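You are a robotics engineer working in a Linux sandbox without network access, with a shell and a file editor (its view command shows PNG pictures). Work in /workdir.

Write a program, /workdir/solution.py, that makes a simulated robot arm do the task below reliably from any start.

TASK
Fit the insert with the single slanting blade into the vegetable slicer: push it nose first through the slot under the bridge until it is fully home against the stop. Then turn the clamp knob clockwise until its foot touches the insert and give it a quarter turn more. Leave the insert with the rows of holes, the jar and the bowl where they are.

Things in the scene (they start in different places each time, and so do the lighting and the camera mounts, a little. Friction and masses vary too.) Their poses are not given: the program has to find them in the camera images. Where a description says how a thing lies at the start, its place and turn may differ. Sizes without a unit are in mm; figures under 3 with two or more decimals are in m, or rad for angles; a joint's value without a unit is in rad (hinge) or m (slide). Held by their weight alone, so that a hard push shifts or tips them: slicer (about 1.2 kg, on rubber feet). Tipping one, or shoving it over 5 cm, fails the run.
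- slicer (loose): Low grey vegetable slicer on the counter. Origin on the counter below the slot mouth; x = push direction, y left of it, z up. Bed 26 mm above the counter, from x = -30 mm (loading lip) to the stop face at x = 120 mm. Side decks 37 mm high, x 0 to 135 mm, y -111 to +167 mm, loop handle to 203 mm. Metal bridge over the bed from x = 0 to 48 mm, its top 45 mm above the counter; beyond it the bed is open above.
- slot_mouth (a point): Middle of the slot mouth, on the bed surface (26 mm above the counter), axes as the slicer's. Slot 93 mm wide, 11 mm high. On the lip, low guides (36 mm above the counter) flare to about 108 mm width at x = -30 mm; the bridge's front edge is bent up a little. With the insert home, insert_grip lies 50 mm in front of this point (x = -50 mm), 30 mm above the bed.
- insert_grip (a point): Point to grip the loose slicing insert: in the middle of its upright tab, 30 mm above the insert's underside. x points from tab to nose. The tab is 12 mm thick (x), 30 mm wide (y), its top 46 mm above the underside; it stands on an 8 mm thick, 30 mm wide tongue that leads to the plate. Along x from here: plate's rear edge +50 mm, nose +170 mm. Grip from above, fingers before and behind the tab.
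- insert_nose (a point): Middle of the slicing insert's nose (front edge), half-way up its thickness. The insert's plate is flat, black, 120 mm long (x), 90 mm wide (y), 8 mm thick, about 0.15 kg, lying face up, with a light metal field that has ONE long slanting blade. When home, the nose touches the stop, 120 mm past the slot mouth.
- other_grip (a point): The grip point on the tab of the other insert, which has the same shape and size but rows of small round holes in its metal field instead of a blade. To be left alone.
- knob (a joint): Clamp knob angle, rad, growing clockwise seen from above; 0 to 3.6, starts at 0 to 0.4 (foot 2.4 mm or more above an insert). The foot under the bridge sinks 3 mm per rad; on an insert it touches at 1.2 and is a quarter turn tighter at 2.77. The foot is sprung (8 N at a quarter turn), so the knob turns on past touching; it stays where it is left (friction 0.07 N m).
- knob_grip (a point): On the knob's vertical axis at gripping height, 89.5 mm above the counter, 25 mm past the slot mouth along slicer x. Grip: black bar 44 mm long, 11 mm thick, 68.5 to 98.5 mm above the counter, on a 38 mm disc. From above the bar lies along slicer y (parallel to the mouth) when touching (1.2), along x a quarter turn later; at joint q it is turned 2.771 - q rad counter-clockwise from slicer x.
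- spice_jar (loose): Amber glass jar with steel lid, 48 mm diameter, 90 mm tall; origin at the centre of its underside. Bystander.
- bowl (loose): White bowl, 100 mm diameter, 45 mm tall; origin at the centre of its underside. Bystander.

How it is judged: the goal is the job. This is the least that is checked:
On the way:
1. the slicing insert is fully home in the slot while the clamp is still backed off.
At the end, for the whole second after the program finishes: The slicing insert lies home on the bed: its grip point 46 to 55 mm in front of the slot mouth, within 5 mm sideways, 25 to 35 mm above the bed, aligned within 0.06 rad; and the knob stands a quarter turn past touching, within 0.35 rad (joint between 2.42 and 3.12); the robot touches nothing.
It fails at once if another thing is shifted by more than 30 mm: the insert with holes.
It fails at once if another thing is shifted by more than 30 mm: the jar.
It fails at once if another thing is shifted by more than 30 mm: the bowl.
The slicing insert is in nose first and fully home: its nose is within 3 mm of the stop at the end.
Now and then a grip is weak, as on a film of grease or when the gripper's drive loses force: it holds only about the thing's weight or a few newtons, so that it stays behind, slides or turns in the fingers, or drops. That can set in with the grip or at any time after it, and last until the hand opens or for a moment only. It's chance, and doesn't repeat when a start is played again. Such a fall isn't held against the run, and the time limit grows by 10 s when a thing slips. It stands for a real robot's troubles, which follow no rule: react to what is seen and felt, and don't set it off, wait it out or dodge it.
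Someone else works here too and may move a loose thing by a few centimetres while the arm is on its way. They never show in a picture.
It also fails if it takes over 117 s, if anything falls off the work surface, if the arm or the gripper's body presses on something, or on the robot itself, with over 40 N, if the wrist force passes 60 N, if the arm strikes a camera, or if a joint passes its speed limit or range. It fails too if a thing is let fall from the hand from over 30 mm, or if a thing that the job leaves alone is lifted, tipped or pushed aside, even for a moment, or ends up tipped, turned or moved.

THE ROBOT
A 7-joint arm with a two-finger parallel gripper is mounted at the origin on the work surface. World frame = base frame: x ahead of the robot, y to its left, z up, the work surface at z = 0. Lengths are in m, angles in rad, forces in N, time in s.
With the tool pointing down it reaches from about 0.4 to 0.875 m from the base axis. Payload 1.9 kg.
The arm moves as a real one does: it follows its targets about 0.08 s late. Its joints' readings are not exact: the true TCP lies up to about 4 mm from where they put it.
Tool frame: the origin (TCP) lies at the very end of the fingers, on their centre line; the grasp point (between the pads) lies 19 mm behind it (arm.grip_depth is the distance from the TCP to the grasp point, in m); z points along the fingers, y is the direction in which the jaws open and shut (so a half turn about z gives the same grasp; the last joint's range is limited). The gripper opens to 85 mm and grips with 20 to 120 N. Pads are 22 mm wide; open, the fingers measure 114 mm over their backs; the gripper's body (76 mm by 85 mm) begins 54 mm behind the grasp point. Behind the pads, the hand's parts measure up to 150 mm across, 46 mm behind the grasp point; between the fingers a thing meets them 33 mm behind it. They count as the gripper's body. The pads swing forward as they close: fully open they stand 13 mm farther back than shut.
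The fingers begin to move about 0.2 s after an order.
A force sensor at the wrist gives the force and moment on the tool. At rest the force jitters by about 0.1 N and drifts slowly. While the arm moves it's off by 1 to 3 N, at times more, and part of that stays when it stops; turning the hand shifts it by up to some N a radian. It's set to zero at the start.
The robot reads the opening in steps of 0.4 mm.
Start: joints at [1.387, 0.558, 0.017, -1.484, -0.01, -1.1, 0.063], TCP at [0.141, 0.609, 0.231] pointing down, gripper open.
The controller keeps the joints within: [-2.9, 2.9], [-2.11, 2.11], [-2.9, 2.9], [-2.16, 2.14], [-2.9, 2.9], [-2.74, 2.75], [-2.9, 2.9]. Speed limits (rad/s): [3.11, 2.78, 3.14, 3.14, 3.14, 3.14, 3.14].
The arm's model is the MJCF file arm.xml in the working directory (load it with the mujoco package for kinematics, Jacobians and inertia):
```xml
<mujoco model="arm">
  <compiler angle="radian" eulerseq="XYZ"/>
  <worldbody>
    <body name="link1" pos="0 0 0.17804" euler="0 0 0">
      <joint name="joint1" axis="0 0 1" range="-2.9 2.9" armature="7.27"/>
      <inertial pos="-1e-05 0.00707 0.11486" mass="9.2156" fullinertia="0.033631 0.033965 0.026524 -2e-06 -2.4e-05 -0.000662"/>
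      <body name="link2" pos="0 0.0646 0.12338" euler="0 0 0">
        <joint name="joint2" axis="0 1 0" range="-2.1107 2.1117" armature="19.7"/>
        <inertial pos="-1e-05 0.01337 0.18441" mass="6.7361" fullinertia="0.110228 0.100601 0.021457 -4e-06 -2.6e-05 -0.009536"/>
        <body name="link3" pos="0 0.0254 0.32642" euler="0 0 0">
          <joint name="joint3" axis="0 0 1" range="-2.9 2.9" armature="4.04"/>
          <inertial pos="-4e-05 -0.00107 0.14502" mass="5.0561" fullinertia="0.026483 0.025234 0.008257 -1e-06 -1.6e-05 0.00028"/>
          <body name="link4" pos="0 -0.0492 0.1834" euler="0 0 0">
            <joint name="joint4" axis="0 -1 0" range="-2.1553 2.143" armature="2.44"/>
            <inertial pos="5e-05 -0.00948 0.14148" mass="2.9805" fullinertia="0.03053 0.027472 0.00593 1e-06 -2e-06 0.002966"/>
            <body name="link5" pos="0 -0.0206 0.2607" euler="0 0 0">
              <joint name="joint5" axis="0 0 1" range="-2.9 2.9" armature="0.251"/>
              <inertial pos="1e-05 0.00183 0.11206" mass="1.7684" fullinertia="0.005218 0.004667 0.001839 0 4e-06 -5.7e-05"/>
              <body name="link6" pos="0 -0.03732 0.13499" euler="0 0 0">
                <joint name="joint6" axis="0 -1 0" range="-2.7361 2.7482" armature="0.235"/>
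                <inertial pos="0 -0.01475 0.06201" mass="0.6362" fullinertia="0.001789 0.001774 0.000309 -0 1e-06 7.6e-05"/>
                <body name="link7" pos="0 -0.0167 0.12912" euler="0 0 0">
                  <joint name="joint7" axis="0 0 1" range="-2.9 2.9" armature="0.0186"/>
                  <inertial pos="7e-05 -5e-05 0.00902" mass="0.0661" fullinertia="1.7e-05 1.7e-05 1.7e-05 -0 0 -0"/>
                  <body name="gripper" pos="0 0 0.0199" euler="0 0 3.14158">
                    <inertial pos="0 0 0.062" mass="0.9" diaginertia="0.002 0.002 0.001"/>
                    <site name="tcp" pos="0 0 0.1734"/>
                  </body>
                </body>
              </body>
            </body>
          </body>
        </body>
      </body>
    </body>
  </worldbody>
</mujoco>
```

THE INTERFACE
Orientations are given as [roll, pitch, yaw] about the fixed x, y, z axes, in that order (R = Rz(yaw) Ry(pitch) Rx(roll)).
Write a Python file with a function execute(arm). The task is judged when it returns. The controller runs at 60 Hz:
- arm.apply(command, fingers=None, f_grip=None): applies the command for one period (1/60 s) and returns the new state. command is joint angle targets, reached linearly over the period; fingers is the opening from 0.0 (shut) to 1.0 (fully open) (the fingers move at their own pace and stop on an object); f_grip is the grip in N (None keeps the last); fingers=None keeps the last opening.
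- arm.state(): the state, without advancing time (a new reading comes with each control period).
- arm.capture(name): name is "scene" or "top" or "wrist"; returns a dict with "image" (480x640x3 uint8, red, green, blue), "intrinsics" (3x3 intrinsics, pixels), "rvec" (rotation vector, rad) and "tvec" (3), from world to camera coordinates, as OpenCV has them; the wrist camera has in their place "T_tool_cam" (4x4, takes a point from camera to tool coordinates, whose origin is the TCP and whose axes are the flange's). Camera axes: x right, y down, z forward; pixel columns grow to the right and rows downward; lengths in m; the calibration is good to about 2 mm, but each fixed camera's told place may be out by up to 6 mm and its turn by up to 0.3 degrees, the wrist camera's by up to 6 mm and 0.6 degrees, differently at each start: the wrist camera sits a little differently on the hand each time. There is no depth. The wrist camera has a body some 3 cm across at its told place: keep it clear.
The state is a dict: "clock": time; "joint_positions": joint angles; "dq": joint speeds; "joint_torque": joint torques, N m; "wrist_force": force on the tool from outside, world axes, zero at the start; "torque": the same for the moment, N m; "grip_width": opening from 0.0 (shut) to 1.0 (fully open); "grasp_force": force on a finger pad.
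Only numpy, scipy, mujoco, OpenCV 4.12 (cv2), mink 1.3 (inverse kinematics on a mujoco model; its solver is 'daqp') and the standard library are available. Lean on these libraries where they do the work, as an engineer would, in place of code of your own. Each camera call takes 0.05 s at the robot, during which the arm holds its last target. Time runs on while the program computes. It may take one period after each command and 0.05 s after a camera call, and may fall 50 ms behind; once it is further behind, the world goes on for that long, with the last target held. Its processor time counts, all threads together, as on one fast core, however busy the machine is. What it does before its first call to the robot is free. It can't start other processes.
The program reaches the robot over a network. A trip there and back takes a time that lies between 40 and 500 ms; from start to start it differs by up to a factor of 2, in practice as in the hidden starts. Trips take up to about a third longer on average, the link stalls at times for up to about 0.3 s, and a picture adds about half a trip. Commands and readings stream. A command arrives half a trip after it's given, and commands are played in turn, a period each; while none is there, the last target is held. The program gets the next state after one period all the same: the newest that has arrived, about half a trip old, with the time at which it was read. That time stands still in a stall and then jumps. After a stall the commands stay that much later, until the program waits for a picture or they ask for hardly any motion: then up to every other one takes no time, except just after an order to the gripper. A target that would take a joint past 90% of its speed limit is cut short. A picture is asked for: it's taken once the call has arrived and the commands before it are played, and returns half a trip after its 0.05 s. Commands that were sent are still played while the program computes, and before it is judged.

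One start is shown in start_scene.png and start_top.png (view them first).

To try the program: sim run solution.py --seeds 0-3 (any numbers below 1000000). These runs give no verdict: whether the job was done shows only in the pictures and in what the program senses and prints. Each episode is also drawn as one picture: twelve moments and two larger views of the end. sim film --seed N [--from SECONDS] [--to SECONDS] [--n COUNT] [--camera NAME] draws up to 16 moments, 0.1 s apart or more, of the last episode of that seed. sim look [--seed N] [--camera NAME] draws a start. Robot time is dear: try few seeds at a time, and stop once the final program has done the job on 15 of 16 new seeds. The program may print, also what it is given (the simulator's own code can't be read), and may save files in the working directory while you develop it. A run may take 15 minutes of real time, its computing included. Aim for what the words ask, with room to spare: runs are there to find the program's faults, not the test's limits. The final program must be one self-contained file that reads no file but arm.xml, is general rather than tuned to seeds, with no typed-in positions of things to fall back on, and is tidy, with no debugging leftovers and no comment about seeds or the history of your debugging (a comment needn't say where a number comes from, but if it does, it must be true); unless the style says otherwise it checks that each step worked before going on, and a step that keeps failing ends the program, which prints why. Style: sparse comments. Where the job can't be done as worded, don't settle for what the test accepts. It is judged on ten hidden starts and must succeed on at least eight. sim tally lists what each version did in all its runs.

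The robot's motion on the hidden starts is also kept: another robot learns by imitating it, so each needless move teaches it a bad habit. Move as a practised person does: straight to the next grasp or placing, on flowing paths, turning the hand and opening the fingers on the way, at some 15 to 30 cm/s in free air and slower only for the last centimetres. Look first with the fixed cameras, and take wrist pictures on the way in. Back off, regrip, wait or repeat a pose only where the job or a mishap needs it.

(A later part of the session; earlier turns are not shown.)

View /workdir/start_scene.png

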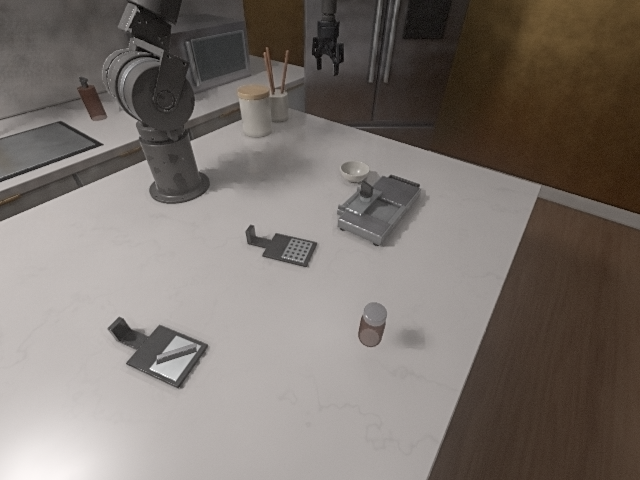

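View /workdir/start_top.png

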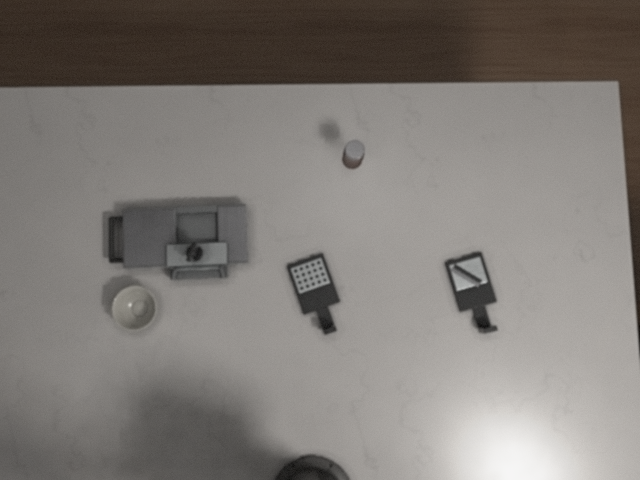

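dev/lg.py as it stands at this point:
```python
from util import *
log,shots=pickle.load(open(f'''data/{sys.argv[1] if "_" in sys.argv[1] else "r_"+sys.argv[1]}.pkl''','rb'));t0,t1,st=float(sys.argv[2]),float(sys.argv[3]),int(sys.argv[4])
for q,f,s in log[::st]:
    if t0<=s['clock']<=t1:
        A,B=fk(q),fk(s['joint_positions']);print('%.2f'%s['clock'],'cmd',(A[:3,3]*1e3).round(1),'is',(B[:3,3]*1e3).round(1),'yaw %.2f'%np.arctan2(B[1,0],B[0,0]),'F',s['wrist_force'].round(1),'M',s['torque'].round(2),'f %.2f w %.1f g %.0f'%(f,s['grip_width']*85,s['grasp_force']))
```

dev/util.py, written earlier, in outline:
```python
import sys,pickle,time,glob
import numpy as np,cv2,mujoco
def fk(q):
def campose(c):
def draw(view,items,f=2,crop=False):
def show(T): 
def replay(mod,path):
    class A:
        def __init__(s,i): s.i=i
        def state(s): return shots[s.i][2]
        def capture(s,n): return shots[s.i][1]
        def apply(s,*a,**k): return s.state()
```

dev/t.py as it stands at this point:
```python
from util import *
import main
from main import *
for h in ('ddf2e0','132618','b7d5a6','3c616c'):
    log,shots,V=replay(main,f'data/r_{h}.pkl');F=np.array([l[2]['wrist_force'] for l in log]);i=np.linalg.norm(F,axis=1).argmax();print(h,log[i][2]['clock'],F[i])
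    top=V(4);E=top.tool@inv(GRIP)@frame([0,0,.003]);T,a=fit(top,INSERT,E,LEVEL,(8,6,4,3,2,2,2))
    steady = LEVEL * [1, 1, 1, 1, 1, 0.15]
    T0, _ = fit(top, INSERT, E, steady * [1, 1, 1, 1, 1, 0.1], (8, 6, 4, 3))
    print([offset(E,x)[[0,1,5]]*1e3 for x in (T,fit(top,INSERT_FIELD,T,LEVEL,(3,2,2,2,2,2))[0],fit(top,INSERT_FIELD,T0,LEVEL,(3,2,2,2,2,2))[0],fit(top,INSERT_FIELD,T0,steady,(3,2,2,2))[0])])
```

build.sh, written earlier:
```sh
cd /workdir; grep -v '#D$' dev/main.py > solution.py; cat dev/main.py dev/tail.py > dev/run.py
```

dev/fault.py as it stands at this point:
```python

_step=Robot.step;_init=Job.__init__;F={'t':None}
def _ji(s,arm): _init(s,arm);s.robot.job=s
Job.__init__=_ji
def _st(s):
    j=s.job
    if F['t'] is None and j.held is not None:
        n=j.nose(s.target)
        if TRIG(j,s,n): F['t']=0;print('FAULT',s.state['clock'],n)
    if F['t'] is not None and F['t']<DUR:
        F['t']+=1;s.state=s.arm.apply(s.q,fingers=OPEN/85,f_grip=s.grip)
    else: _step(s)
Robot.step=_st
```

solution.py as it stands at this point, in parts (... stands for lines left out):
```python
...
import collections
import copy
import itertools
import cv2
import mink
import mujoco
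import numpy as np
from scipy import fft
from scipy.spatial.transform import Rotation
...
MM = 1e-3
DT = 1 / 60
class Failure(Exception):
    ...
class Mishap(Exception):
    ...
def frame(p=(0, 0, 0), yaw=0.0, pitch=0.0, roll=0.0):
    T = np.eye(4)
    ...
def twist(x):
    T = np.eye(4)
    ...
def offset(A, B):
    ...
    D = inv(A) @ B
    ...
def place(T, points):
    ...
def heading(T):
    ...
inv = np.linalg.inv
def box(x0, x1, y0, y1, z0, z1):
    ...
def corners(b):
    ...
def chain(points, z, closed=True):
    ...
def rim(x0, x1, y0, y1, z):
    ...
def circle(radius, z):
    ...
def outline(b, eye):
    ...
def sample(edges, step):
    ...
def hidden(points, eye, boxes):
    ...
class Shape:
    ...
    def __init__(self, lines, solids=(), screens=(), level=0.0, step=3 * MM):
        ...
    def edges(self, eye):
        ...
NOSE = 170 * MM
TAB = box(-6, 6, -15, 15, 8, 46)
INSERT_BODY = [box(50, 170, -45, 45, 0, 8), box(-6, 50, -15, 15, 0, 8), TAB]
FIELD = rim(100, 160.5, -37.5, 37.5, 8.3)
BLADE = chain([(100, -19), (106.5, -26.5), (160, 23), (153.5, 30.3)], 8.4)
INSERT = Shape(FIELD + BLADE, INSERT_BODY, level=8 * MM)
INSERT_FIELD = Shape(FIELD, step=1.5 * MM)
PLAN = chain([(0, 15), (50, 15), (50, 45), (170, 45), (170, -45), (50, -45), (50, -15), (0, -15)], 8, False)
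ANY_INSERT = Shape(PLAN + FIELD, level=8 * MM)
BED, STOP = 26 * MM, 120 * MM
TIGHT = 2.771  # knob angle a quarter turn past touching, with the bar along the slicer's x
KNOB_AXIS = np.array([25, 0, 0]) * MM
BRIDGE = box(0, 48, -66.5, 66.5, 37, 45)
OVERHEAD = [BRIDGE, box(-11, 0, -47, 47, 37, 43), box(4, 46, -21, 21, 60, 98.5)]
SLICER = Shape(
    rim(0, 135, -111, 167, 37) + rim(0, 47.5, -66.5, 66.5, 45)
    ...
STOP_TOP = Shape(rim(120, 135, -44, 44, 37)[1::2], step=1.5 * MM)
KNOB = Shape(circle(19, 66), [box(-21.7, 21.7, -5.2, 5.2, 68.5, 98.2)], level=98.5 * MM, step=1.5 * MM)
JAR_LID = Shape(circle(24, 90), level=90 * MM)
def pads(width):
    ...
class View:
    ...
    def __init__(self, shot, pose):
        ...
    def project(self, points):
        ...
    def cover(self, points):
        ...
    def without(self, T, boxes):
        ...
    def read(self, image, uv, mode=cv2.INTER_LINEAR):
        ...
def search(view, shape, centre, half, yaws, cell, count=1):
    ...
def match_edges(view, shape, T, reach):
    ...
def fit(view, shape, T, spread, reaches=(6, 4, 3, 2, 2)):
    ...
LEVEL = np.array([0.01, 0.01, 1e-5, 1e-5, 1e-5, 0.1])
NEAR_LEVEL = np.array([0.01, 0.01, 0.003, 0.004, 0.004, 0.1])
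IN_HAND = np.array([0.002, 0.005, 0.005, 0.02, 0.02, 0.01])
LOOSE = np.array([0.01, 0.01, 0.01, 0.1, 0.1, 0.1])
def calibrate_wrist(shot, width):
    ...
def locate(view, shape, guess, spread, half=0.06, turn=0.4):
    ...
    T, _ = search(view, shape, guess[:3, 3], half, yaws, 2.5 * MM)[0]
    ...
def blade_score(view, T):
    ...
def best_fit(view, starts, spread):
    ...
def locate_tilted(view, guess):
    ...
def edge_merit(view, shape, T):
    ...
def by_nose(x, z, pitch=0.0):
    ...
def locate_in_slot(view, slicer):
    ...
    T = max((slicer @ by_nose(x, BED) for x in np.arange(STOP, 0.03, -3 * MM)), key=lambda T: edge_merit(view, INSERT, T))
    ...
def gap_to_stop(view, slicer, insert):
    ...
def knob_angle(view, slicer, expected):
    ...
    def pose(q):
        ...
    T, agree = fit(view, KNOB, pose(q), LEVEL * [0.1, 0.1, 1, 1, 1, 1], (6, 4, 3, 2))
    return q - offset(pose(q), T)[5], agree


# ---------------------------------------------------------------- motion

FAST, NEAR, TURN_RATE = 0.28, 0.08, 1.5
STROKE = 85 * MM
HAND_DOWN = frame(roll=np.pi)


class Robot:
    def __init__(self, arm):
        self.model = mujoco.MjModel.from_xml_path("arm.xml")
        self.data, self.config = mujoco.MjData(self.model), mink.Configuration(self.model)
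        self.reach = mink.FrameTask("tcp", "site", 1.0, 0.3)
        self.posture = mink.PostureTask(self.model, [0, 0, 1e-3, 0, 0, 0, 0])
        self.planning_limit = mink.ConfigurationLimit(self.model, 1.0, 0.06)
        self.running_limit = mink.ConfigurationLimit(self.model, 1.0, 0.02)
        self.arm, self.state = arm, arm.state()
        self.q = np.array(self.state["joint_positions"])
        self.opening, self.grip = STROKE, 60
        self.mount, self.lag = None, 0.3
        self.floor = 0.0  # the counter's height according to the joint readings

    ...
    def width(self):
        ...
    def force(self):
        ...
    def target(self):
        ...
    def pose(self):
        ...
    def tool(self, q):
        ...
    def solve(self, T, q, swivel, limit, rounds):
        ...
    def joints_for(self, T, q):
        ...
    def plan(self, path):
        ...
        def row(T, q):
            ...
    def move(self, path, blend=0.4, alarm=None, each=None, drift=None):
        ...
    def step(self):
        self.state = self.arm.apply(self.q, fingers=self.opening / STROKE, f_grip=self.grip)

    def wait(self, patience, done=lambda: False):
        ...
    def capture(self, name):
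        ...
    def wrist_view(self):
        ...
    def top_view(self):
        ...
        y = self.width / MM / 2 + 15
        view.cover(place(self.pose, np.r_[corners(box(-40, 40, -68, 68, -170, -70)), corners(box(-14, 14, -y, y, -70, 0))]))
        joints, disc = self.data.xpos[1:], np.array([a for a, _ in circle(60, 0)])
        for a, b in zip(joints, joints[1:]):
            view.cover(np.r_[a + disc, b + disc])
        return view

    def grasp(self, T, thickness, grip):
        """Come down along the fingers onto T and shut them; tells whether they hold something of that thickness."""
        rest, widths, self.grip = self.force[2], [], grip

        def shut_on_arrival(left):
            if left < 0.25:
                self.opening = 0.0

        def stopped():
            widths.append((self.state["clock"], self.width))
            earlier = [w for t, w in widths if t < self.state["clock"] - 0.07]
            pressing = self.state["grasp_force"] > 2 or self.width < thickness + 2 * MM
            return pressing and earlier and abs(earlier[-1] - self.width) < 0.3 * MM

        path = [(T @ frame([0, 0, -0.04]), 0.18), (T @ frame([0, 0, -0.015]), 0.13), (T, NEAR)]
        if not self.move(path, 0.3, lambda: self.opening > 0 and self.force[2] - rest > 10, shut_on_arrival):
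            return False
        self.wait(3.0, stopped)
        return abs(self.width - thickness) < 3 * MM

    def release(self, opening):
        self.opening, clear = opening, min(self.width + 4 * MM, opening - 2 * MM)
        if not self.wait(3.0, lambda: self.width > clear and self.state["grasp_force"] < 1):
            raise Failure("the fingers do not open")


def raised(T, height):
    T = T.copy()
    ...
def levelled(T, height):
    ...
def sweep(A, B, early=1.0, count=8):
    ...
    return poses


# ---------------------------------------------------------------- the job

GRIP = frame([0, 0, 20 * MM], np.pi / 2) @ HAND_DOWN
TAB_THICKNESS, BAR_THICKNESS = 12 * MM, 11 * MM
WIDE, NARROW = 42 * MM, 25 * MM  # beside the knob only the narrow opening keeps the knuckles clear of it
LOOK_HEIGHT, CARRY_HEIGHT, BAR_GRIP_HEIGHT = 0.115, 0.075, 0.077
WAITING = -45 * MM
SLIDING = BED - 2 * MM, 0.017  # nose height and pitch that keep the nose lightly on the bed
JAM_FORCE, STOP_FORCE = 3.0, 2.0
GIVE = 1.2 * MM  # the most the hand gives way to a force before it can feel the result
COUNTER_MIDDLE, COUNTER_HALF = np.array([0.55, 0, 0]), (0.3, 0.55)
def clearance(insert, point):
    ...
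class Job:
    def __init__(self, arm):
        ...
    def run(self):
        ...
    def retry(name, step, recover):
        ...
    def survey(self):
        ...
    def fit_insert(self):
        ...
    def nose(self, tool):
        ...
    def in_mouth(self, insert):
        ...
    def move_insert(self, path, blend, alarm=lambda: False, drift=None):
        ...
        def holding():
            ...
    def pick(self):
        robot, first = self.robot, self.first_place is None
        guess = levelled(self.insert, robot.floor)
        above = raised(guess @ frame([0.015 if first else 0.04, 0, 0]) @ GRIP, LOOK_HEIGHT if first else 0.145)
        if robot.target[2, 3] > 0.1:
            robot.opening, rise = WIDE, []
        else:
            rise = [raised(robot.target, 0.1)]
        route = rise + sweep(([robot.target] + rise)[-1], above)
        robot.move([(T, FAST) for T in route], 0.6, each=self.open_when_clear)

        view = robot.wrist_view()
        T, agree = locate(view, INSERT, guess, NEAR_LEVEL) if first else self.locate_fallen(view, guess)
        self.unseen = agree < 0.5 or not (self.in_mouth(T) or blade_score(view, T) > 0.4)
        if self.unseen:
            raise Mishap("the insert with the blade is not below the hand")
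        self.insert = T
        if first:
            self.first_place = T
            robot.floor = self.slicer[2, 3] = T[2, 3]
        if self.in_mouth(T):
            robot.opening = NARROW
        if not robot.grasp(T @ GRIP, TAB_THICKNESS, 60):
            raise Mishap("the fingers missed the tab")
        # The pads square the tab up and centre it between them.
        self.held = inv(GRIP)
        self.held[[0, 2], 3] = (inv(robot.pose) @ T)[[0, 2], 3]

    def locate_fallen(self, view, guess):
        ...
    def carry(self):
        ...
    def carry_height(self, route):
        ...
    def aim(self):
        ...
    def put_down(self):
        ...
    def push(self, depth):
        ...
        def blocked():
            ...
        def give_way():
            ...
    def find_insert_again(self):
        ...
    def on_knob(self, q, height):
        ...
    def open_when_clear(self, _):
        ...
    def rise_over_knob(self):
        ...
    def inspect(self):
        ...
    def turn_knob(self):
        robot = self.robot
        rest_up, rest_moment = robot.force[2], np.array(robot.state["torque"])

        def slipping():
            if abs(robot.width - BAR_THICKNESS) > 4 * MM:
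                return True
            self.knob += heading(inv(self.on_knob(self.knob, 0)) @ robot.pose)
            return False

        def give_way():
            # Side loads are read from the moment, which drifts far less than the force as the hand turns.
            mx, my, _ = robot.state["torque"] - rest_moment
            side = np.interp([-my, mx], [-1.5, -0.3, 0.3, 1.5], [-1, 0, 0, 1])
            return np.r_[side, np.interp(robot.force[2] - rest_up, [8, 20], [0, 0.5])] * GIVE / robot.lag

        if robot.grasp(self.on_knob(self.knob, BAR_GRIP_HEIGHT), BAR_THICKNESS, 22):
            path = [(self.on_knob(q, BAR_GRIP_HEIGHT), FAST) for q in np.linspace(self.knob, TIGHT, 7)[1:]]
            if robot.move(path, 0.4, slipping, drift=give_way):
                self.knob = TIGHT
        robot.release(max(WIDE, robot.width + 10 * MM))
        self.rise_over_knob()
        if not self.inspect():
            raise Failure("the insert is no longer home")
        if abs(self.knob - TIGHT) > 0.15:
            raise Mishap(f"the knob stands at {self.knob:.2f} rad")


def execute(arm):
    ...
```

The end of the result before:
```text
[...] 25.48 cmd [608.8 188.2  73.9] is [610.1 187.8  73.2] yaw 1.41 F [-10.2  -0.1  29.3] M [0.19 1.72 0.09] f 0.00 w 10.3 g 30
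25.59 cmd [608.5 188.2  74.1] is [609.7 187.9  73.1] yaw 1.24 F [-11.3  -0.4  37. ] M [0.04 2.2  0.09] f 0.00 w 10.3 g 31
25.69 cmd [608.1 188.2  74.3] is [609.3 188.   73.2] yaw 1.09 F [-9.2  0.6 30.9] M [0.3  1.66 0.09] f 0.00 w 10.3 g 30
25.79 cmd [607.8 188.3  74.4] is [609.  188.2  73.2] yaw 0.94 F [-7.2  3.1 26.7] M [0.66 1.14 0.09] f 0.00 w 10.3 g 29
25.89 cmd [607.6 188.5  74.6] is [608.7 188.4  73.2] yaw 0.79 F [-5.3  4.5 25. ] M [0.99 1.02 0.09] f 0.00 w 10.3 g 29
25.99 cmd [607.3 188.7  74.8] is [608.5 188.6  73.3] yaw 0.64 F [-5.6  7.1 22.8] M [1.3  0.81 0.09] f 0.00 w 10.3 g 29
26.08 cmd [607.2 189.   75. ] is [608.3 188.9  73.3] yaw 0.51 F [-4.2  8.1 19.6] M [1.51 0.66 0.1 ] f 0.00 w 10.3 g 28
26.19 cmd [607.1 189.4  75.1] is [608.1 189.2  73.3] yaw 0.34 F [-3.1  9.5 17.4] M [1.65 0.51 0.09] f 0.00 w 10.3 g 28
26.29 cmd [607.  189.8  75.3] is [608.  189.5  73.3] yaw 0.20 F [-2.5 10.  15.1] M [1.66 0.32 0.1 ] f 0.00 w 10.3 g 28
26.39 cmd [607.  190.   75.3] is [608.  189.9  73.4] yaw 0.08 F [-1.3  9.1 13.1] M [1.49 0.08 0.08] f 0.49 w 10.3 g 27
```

```bash
cd /workdir; python - <<'E'
s=open('dev/main.py').read()
def rep(a,b):
    global s
    assert s.count(a)==1,a
    s=s.replace(a,b)
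def cut(a,b,new):
    global s
    i=s.index(a);j=s.index(b,i);s=s[:i]+new+s[j:]
cut("    def grasp(self","    def release",'''    def grasp(self, T, thickness, closed=0.0, pace=1.0):
        """Come down along the fingers onto T and shut them to closed; tells whether they end at that thickness."""
        rest, widths = self.force[2], []

        def shut_on_arrival(left):
            if left < 0.25:
                self.opening = closed

        def bumped():
            return self.opening > closed and self.force[2] - rest > 10

        def stopped():
            widths.append((self.state["clock"], self.width))
            earlier = [w for t, w in widths if t < self.state["clock"] - 0.07]
            pressing = self.state["grasp_force"] > 2 or self.width < thickness + 2 * MM
            return pressing and earlier and abs(earlier[-1] - self.width) < 0.3 * MM

        path = [(T @ frame([0, 0, -0.045]), 0.18), (T @ frame([0, 0, -0.015]), 0.13 * pace), (T, NEAR * pace)]
        if not self.move(path, 0.3, bumped, shut_on_arrival):
            return False
        self.wait(3.0, stopped)
        return abs(self.width - thickness) < 3 * MM

''')
rep("self.opening, self.grip = STROKE, 60","self.opening = STROKE")
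rep("f_grip=self.grip","f_grip=GRIP_FORCE")
rep("STROKE = 85 * MM","STROKE, GRIP_FORCE = 85 * MM, 60")
rep('''        if self.in_mouth(T):
            robot.opening = NARROW
        if not robot.grasp(T @ GRIP, TAB_THICKNESS, 60):''','''        if self.in_mouth(T) and place(inv(self.slicer), T[:3, 3])[0] > -0.08:
            robot.opening = NARROW
        if not robot.grasp(T @ GRIP, TAB_THICKNESS, pace=0.4 if self.in_mouth(T) else 1.0):''')
rep("42 * MM, 25 * MM","42 * MM, 28 * MM")
rep("        if robot.grasp(self.on_knob(self.knob, BAR_GRIP_HEIGHT), BAR_THICKNESS, 22):","""        # The bar is turned between the pads without squeezing, which would press the slicer down and wedge it.
        if robot.grasp(self.on_knob(self.knob, BAR_GRIP_HEIGHT), BAR_THICKNESS, closed=BAR_THICKNESS + 0.5 * MM):""")
open('dev/main.py','w').write(s)
E
sed -i 's/f_grip=s.grip/f_grip=60/' dev/fault.py
sh dev/build.sh; sim run dev/run.py --seeds 12 | tail -12;  python dev/lg.py r_b7d5a6 20.4 24.4 7 | cut -c1-135
```

```text
    top [  2.6    1.91   0.     0.    -0.   -13.78] 0.9555555555555556
    pushed 119.84522809713357 [-2.56  0.71  2.11] 0.3261465583597215 nose [119.94   0.12  23.01] 29.05
       knob 0.4000000000000015 [ 0.19 -0.63 -0.    0.    0.   22.4 ] 0.8514285714285714
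    inspect [505.6 324.3  -3.4  -0.1   0.7  52. ] 0.8463855421686747 insert [ -0.59  -0.09  -0.     0.     0.   -10.44] 0.7513513513513513 knob 0.3775983670653153
    gap 0.17414375091420742
       knob 2.7710000000000012 [-0.51 -0.14  0.    0.   -0.   27.07] 0.888268156424581
    inspect [505.  327.1  -1.3   0.9  -0.7  46.9] 0.8582474226804123 insert [-0.04 -1.32  0.    0.   -0.    3.24] 0.9456521739130435 knob 2.7439297490568912
    gap 0.09942666906184727
    done: the insert is home and clamped
    log b7d5a6
seed 12 drawn, picture: /workdir/pics/film_30_12.png
1 run
20.50 cmd [328.2 322.5 145. ] is [317.9 323.3 137. ] yaw 1.57 F [1.1 0.4 1.4] M [-0.02 -0.04  0.01] f 0.49 w 41.8 g 0
21.23 cmd [328.2 322.5 145. ] is [328.1 322.5 144.9] yaw 1.56 F [-0.4 -0.2  0. ] M [ 0.   -0.02  0.01] f 0.49 w 42.2 g 0
21.34 cmd [326.6 322.4 141.9] is [328.2 322.4 144.9] yaw 1.56 F [-0.5 -0.2  0.1] M [ 0.01 -0.03  0.01] f 0.49 w 42.2 g 0
21.46 cmd [319.4 322.1 127.6] is [328.2 322.5 145. ] yaw 1.56 F [-0.4 -0.1  0.1] M [ 0.   -0.03  0.01] f 0.49 w 42.2 g 0
21.57 cmd [309.9 321.8 108.9] is [328.2 322.5 144.9] yaw 1.56 F [-0.4 -0.2  0.1] M [ 0.   -0.02  0.01] f 0.49 w 42.2 g 0
21.69 cmd [300.4 321.4  90.2] is [329.5 326.9 141.9] yaw 1.57 F [ 0.6 -0.2  1.7] M [ 0.08 -0.08  0.03] f 0.49 w 42.2 g 0
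21.81 cmd [291.2 321.1  71.6] is [322.1 327.1 125.3] yaw 1.57 F [ 0.1 -1.   1.2] M [ 0.   -0.01  0.01] f 0.49 w 42.2 g 0
21.93 cmd [286.3 320.9  54.5] is [311.5 326.5 105. ] yaw 1.58 F [ 0.2 -0.   0.9] M [-0.01  0.01  0.  ] f 0.49 w 42.2 g 0
22.04 cmd [285.8 320.9  39.4] is [301.4 326.5  85.7] yaw 1.58 F [ 0.2 -0.4  0.4] M [-0.    0.    0.01] f 0.49 w 42.2 g 0
22.16 cmd [285.8 320.9  27.2] is [293.1 326.2  67.1] yaw 1.59 F [-1.2  0.   0.4] M [ 0.    0.04 -0.  ] f 0.49 w 42.2 g 0
22.27 cmd [285.8 320.9  19. ] is [289.9 326.1  50.3] yaw 1.59 F [-0.6  0.4 -0.1] M [-0.    0.01  0.02] f 0.00 w 42.2 g 0
22.39 cmd [285.8 320.9  16.5] is [289.4 326.2  35.7] yaw 1.59 F [-0.4 -0.1  0.1] M [-0.01  0.01  0.01] f 0.00 w 42.2 g 0
22.51 cmd [285.8 320.9  16.5] is [288.2 325.2  24.3] yaw 1.58 F [-0.2 -0.2 -0.3] M [0.01 0.   0.02] f 0.00 w 42.2 g 0
22.62 cmd [285.8 320.9  16.5] is [286.4 322.9  17.5] yaw 1.58 F [-0.5 -0.4 -0.4] M [ 0.01 -0.    0.02] f 0.00 w 42.2 g 0
22.74 cmd [285.8 320.9  16.5] is [286.2 322.   16.5] yaw 1.58 F [-0.2 -0.3  0. ] M [ 0.02 -0.01  0.02] f 0.00 w 29.9 g 0
22.86 cmd [285.8 320.9  16.5] is [286.1 321.4  16.5] yaw 1.58 F [-1.2  0.7  2.7] M [0.11 0.54 0.03] f 0.00 w 12.6 g 2
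22.98 cmd [285.8 320.9  16.5] is [286.2 321.4  16.6] yaw 1.58 F [-3.6  1.7 16.7] M [0.32 0.58 0.06] f 0.00 w 11.1 g 61
23.09 cmd [285.8 320.9  18. ] is [286.2 321.4  16.5] yaw 1.58 F [-3.5  1.6 16.9] M [0.3  0.56 0.05] f 0.00 w 11.1 g 61
23.21 cmd [286.  320.8  28.3] is [286.2 321.4  16.6] yaw 1.58 F [-3.6  1.5 16.8] M [0.3  0.56 0.05] f 0.00 w 11.1 g 61
23.32 cmd [287.6 320.1  49. ] is [286.2 321.4  16.6] yaw 1.58 F [-3.6  1.5 16.8] M [0.3  0.54 0.05] f 0.00 w 11.1 g 61
23.44 cmd [290.2 318.8  66.2] is [286.3 321.5  18.5] yaw 1.57 F [-0.   1.6 -3.1] M [0.13 0.16 0.02] f 0.00 w 11.1 g 58
23.56 cmd [291.8 318.   71.7] is [286.3 318.2  32.7] yaw 1.57 F [ 0.2  0.2 -3. ] M [0.   0.2  0.01] f 0.00 w 11.1 g 58
23.68 cmd [292.  317.9  72. ] is [289.  318.   55.3] yaw 1.59 F [ 0.1 -1.1 -1.2] M [0.02 0.15 0.02] f 0.00 w 11.1 g 58
```

```bash
cd /workdir; python dev/lg.py r_b7d5a6 12.5 19 12 | cut -c1-135; echo; python dev/lg.py r_b7d5a6 32.3 37 7 | cut -c1-135
```

```text
12.64 cmd [ 423.6 -371.5   17.9] is [ 423.3 -372.2   17.7] yaw 1.32 F [-0.9  0.4 10.1] M [ 0.13 -0.13  0.13] f 0.00 w 11.1 g 60
12.84 cmd [ 423.6 -371.5   18.9] is [ 423.3 -372.1   17.7] yaw 1.32 F [-1.2  2.6 14.4] M [ 0.31 -0.17  0.03] f 0.00 w 11.1 g 61
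13.04 cmd [ 423.6 -371.5   42.1] is [ 423.3 -372.1   17.7] yaw 1.32 F [-1.   2.6 14.4] M [ 0.31 -0.16  0.03] f 0.00 w 11.1 g 61
13.24 cmd [ 424.4 -369.1   92.9] is [ 421.9 -371.    21.2] yaw 1.32 F [ 0.3 -0.6 -3.1] M [ 0.04  0.17 -0.01] f 0.00 w 11.1 g 58
13.44 cmd [ 433.2 -340.3  124.7] is [ 416.4 -366.8   60. ] yaw 1.32 F [-0.4  0.3 -2.9] M [0.05 0.17 0.  ] f 0.00 w 11.1 g 58
13.64 cmd [ 447.9 -288.8  136. ] is [ 420.2 -360.3  109. ] yaw 1.32 F [-1.8 -1.  -2.3] M [-0.06  0.22 -0.01] f 0.00 w 11.1 g 58
13.84 cmd [ 459.  -234.3  138.7] is [ 439.3 -321.5  131.6] yaw 1.33 F [-0.5 -1.  -0.3] M [0.01 0.13 0.01] f 0.00 w 11.1 g 58
14.04 cmd [ 466.  -178.8  138.8] is [ 451.2 -266.   137.9] yaw 1.35 F [ 0.8  0.1 -1.5] M [0.04 0.15 0.01] f 0.00 w 11.1 g 58
14.24 cmd [ 468.5 -122.9  138.8] is [ 460.8 -211.   138.4] yaw 1.37 F [ 1.7 -0.9 -1.9] M [ 0.02  0.12 -0.  ] f 0.00 w 11.1 g 58
14.44 cmd [466.4 -67.1 138.8] is [ 466.  -155.4  138.3] yaw 1.39 F [-0.1  0.1 -2.7] M [0.03 0.14 0.01] f 0.00 w 11.1 g 58
14.64 cmd [459.7 -11.6 138.8] is [466.7 -99.5 138.4] yaw 1.41 F [-0.3  0.9 -1.8] M [0.03 0.15 0.  ] f 0.00 w 11.1 g 58
14.84 cmd [448.3  43.2 138.8] is [462.9 -43.8 138.4] yaw 1.43 F [-0.  -0.2 -1.2] M [0.03 0.14 0.01] f 0.00 w 11.1 g 58
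15.04 cmd [432.1  96.7 138.8] is [454.3  11.3 138.5] yaw 1.46 F [-0.3 -0.8 -2.5] M [0.04 0.15 0.  ] f 0.00 w 11.1 g 58
15.24 cmd [411.1 148.5 138.8] is [441.1  65.6 138.5] yaw 1.48 F [ 0.1  0.1 -2.2] M [0.02 0.14 0.01] f 0.00 w 11.1 g 58
15.44 cmd [385.3 198.  138.8] is [423.  118.5 138.5] yaw 1.50 F [ 0.1  0.8 -3. ] M [0.01 0.14 0.  ] f 0.00 w 11.1 g 58
15.64 cmd [354.7 244.7 138.3] is [399.9 172.1 138.4] yaw 1.54 F [-0.1 -0.7 -0.6] M [0.05 0.15 0.03] f 0.00 w 11.1 g 58
15.84 cmd [320.3 286.8 130.1] is [372.1 220.7 138.4] yaw 1.57 F [-1.5 -0.7 -1.7] M [0.02 0.15 0.02] f 0.00 w 11.1 g 58
16.04 cmd [295.6 313.3 102.6] is [340.2 266.6 138.2] yaw 1.59 F [ 1.  -0.4 -1. ] M [0.03 0.15 0.01] f 0.00 w 11.1 g 58
16.24 cmd [292.2 317.   73.4] is [307.3 305.3 123.6] yaw 1.61 F [-1.   1.  -0.3] M [0.07 0.22 0.03] f 0.00 w 11.1 g 58
16.44 cmd [292.2 317.   70.1] is [291.9 318.5  87.7] yaw 1.62 F [-0.5  0.4 -3. ] M [0.05 0.21 0.02] f 0.00 w 11.1 g 58
17.83 cmd [291.5 317.4  68.3] is [292.2 317.2  70.6] yaw 1.61 F [-0.4 -0.3 -1.7] M [0.   0.17 0.02] f 0.00 w 11.1 g 58
18.03 cmd [286.7 320.1  50.9] is [292.1 317.   70. ] yaw 1.61 F [-0.3 -0.3 -1.6] M [0.   0.17 0.02] f 0.00 w 11.1 g 58
18.23 cmd [286.5 320.2  38.6] is [290.  320.1  61.9] yaw 1.59 F [ 0.5 -0.4 -0.6] M [-0.    0.14 -0.01] f 0.00 w 11.1 g 58
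18.43 cmd [286.5 320.2  28.4] is [285.2 320.8  44.7] yaw 1.59 F [-0.7 -0.4 -1.4] M [-0.    0.13  0.01] f 0.00 w 11.1 g 58
18.63 cmd [286.5 320.2  27.2] is [287.2 320.2  32.5] yaw 1.59 F [-0.3 -0.4 -1.7] M [0.04 0.13 0.01] f 0.33 w 11.1 g 58
18.83 cmd [286.5 320.2  27.2] is [287.2 319.2  26.6] yaw 1.59 F [-0.3 -0.4  2.4] M [ 0.1  -0.45 -0.06] f 0.33 w 11.1 g 59

32.33 cmd [530.6 325.6  73.7] is [533.1 326.2  92.1] yaw 2.45 F [ 0.1 -1.5  0. ] M [0.03 0.04 0.04] f 0.14 w 42.2 g 0
32.44 cmd [530.6 325.6  73.6] is [532.  325.4  80.4] yaw 2.45 F [ 0.5 -0.7 -0. ] M [0.03 0.04 0.02] f 0.14 w 42.2 g 0
32.56 cmd [530.6 325.6  73.6] is [531.4 325.   74.2] yaw 2.45 F [ 0.6 -0.5 -0.3] M [0.03 0.04 0.04] f 0.14 w 42.2 g 0
32.67 cmd [530.6 325.6  73.6] is [531.4 325.   73.4] yaw 2.45 F [ 0.6 -0.6  0.2] M [0.04 0.04 0.04] f 0.14 w 29.9 g 0
32.79 cmd [530.6 325.6  73.6] is [531.3 324.9  73.3] yaw 2.45 F [ 0.4 -0.9  0.9] M [ 0.12 -0.03  0.03] f 0.14 w 12.6 g 1
32.91 cmd [530.6 325.6  73.6] is [531.6 325.4  73.3] yaw 2.45 F [3.5 0.4 0.5] M [ 0.22 -0.58  0.01] f 0.14 w 11.5 g 1
33.02 cmd [530.7 325.6  73.6] is [531.6 325.4  73.3] yaw 2.45 F [3.5 0.5 0.5] M [ 0.24 -0.55  0.01] f 0.14 w 11.5 g 1
33.14 cmd [530.8 325.6  73.6] is [531.6 325.4  73.3] yaw 2.45 F [3.5 0.5 0.7] M [ 0.27 -0.55  0.02] f 0.14 w 11.5 g 1
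33.26 cmd [530.9 325.6  73.6] is [531.6 325.4  73.3] yaw 2.44 F [3.9 0.2 0.9] M [ 0.2  -0.59  0.04] f 0.14 w 11.5 g 1
33.38 cmd [531.1 325.6  73.6] is [531.5 325.6  73.3] yaw 2.41 F [4.9 2.7 1.2] M [ 0.62 -0.83  0.11] f 0.14 w 11.5 g 3
33.49 cmd [531.2 325.7  73.6] is [531.4 325.6  73.3] yaw 2.30 F [0.9 0.4 2.5] M [ 0.15 -0.19  0.12] f 0.14 w 11.5 g 3
33.61 cmd [531.1 325.6  73.6] is [531.3 325.5  73.3] yaw 2.13 F [-3.7 -3.3  4.4] M [-0.44  0.72  0.11] f 0.14 w 11.5 g 4
33.73 cmd [530.9 325.5  73.6] is [531.1 325.3  73.3] yaw 1.96 F [-6.5 -4.   8. ] M [-0.71  1.32  0.11] f 0.14 w 11.5 g 5
33.84 cmd [530.6 325.4  73.6] is [531.  325.3  73.3] yaw 1.78 F [-7.  -3.9  8.5] M [-0.47  1.37  0.1 ] f 0.14 w 11.5 g 5
33.96 cmd [530.3 325.3  73.6] is [530.7 325.4  73.1] yaw 1.61 F [-4.6 -1.9  8.5] M [-0.26  0.84  0.1 ] f 0.14 w 11.5 g 4
34.08 cmd [530.1 325.3  73.6] is [530.4 325.2  73. ] yaw 1.43 F [-4.5  1.9  9.6] M [0.34 0.87 0.1 ] f 0.14 w 11.5 g 5
34.19 cmd [529.9 325.4  73.7] is [530.1 325.2  72.9] yaw 1.26 F [-5.2  5.2 12.4] M [0.97 1.07 0.1 ] f 0.14 w 11.5 g 5
34.31 cmd [529.8 325.6  73.7] is [529.7 325.2  72.7] yaw 1.08 F [-6.   6.  13.2] M [1.1  1.02 0.09] f 0.14 w 11.5 g 6
34.42 cmd [529.6 325.8  73.8] is [529.4 325.4  72.6] yaw 0.91 F [-5.1  5.3 12.3] M [0.88 0.76 0.11] f 0.14 w 11.5 g 5
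34.54 cmd [529.4 326.   73.9] is [529.1 325.6  72.6] yaw 0.73 F [-5.   6.1 12. ] M [0.97 0.87 0.1 ] f 0.14 w 11.5 g 5
34.66 cmd [529.3 326.2  73.9] is [528.9 325.9  72.6] yaw 0.56 F [-4.9  6.5 13.2] M [1.   0.86 0.1 ] f 0.14 w 11.5 g 6
34.77 cmd [529.1 326.4  74. ] is [528.8 326.2  72.6] yaw 0.38 F [-3.7  6.6 12.6] M [1.13 0.87 0.09] f 0.14 w 11.5 g 6
34.89 cmd [529.  326.7  74.1] is [528.6 326.5  72.6] yaw 0.22 F [-3.7  8.1 12.9] M [1.32 0.64 0.1 ] f 0.14 w 11.5 g 6
35.01 cmd [528.9 326.7  74.1] is [528.5 326.7  72.6] yaw 0.10 F [-2.2  8.7 11.5] M [1.33 0.31 0.12] f 0.49 w 11.5 g 6
35.12 cmd [528.9 326.7  74.1] is [528.5 326.8  72.6] yaw 0.06 F [-1.1  6.  10.1] M [0.95 0.29 0.1 ] f 0.49 w 11.5 g 5
35.24 cmd [528.9 326.7  74.1] is [528.5 326.8  72.6] yaw 0.05 F [-0.6  5.4 10.1] M [0.82 0.19 0.1 ] f 0.49 w 11.5 g 5
35.36 cmd [528.9 326.7  74.1] is [528.4 326.6  72.4] yaw 0.05 F [-0.2  0.4 -0.3] M [-0.07  0.03  0.01] f 0.49 w 13.8 g 0
35.48 cmd [528.9 326.7  74.8] is [527.8 326.3  72.1] yaw 0.05 F [0.2 1.4 0.4] M [-0.02  0.02 -0.  ] f 0.49 w 31.0 g 0
35.59 cmd [528.9 326.7  82.2] is [527.8 326.2  72.1] yaw 0.05 F [0.3 1.3 0.3] M [-0.04  0.01 -0.  ] f 0.49 w 41.8 g 0
35.71 cmd [529.  326.7 100.1] is [528.  326.3  72.7] yaw 0.05 F [0.2 1.  0.4] M [-0.05 -0.    0.  ] f 0.49 w 42.2 g 0
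35.83 cmd [529.7 326.2 121.8] is [528.4 326.6  75.1] yaw 0.05 F [ 0.8  1.3 -0.5] M [-0.02 -0.03 -0.  ] f 0.49 w 42.2 g 0
35.94 cmd [530.5 325.7 134.6] is [524.5 323.9  84.7] yaw 0.05 F [ 0.2  1.2 -1.1] M [-0.07  0.03  0.01] f 0.49 w 42.2 g 0
36.06 cmd [530.7 325.6 136.6] is [524.3 323.9 105.9] yaw 0.05 F [0.1 2.  0.1] M [-0.05  0.   -0.01] f 0.49 w 42.2 g 0
36.17 cmd [530.7 325.6 136.6] is [526.1 325.1 127.5] yaw 0.05 F [0.7 1.4 1. ] M [-0.06 -0.01  0.02] f 0.49 w 42.2 g 0
```

```bash
cd /workdir; python dev/lg.py r_b7d5a6 7.2 10 7 | cut -c1-135; cat > dev/t.py <<'E'
from util import *
import main
from main import *
log,shots,V=replay(main,'data/r_b7d5a6.pkl');print([(s[0],round(s[2]['clock'],1)) for s in shots]);ims=[]
for i in (2,4,5):
    v=V(i)
    if i==5:
        E=v.tool@inv(GRIP);T,a=best_fit(v,[E],IN_HAND);print(offset(E,T)*1e3,a)
    else: T,a=locate(v,INSERT,frame([.425,-.372,0],-.24),NEAR_LEVEL);print(show(T),a,show(locate_tilted(v,levelled(T,-.002))[0]))
    ims.append(draw(v,[(INSERT,T)],1.1))
cv2.imwrite('pics/m.png',np.hstack(ims))
E
python dev/t.py
```

View /workdir/pics/m.png

```text
7.29 cmd [ 429.3 -372.5   18.3] is [ 429.2 -372.    30.7] yaw 1.33 F [-0.9 -0.6  0.1] M [-0.02 -0.01  0.  ] f 0.00 w 42.2 g 0
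7.41 cmd [ 429.3 -372.5   18.3] is [ 429.  -371.9   21.5] yaw 1.33 F [ 0.3 -0.4  0.4] M [-0.01 -0.01 -0.01] f 0.00 w 42.2 g 0
7.53 cmd [ 429.3 -372.5   18.3] is [ 428.8 -372.1   17.8] yaw 1.33 F [-0.2 -0.  -0.2] M [-0.01 -0.01  0.  ] f 0.00 w 39.5 g 0
7.64 cmd [ 429.3 -372.5   18.3] is [ 428.9 -372.3   17.7] yaw 1.33 F [-0.2 -0.   0.3] M [-0.01 -0.    0.01] f 0.00 w 22.6 g 0
7.76 cmd [ 429.3 -372.5   18.3] is [ 429.  -372.4   17.8] yaw 1.33 F [-0.5  1.5 14. ] M [ 0.25 -0.18  0.01] f 0.00 w 11.1 g 60
7.88 cmd [ 429.3 -372.5   18.5] is [ 429.1 -372.4   17.8] yaw 1.33 F [-0.6  1.3 13.2] M [ 0.15 -0.19 -0.  ] f 0.00 w 11.1 g 60
7.99 cmd [ 429.3 -372.5   22.7] is [ 429.  -372.4   17.7] yaw 1.33 F [0.2 0.1 0.4] M [-0.05 -0.3   0.03] f 0.00 w 11.5 g 26
8.11 cmd [ 429.3 -372.5   39. ] is [ 429.  -372.4   17.7] yaw 1.33 F [-0.  0.  0.] M [-0.02 -0.16  0.02] f 0.00 w 11.9 g 6
8.22 cmd [ 429.3 -372.4   67.4] is [ 429.  -372.4   17.8] yaw 1.33 F [-0.1  0.2 -0.6] M [-0.03 -0.16  0.02] f 0.00 w 11.9 g 5
8.34 cmd [ 430.3 -368.9   97. ] is [ 427.3 -371.    23.9] yaw 1.33 F [ 0.1 -0.2 -1.8] M [-0.06 -0.18 -0.  ] f 0.00 w 11.9 g 5
8.46 cmd [ 434.5 -354.4  117.6] is [ 423.8 -368.4   44.5] yaw 1.33 F [-0.2  0.9 -0.9] M [-0.02 -0.05 -0.01] f 0.00 w 11.9 g 3
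8.57 cmd [ 440.1 -335.2  126.4] is [ 423.3 -367.9   75.5] yaw 1.33 F [-0.5 -0.6  0.1] M [-0.02 -0.04 -0.  ] f 0.00 w 0.0 g 0
8.69 cmd [ 440.9 -332.5  127.2] is [ 424.5 -364.7  103.9] yaw 1.32 F [-1.2 -0.7  0.7] M [-0.07  0.03  0.  ] f 0.33 w 0.0 g 0
8.81 cmd [ 440.9 -332.5  127.2] is [ 434.6 -350.9  123.4] yaw 1.33 F [ 0.6 -0.2  2.1] M [-0.05 -0.08  0.01] f 0.33 w 0.0 g 0
8.93 cmd [ 440.9 -332.5  127.2] is [ 441.4 -335.8  129.5] yaw 1.34 F [0.1 0.8 0.7] M [ 0.07 -0.04 -0.  ] f 0.33 w 0.0 g 0
9.04 cmd [ 440.9 -332.5  127.2] is [ 441.6 -333.3  129. ] yaw 1.34 F [-0.2 -0.   0.3] M [-0.  0. -0.] f 0.33 w 0.0 g 0
9.54 cmd [ 440.9 -332.6  127.2] is [ 440.9 -332.9  127.4] yaw 1.34 F [-0.1 -0.   0.4] M [-0.   -0.01  0.01] f 0.49 w 28.0 g 0
9.66 cmd [ 442.  -334.8  128.1] is [ 440.9 -332.9  127.4] yaw 1.34 F [-0.1 -0.2  0.4] M [ 0.02 -0.01  0.01] f 0.49 w 28.0 g 0
9.78 cmd [ 446.4 -343.9  131.8] is [ 440.9 -332.9  127.4] yaw 1.34 F [-0.2 -0.   0.3] M [0.   0.01 0.  ] f 0.49 w 28.0 g 0
9.89 cmd [ 453.5 -359.   137.8] is [ 440.4 -332.6  127.2] yaw 1.34 F [-0.  -0.4  0.4] M [-0.01 -0.01  0.01] f 0.49 w 28.0 g 0
[('top', 0.3), ('wrist', 0.6), ('wrist', 6.3), ('top', 9.5), ('wrist', 10.7), ('wrist', 16.9), ('top', 17.3), ('top', 19.4), ('wrist', 21.0), ('wrist', 24.1), ('top', 24.5), ('wrist', 31.4), ('wrist', 36.5)]
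[ 429.3 -372.5   -1.7    0.2   -0.1 -241.2] 0.848314606741573 [ 429.7 -373.3   -4.2   12.5  -13.8 -235.9]
[ 423.6 -371.5   -2.1   -0.     0.1 -247.5] 0.9297752808988764 [ 423.6 -371.5   -2.8   13.9   -7.3 -246. ]
[  0.53   0.44  -0.03   4.6  -13.37  -0.97] 0.5488721804511278
```

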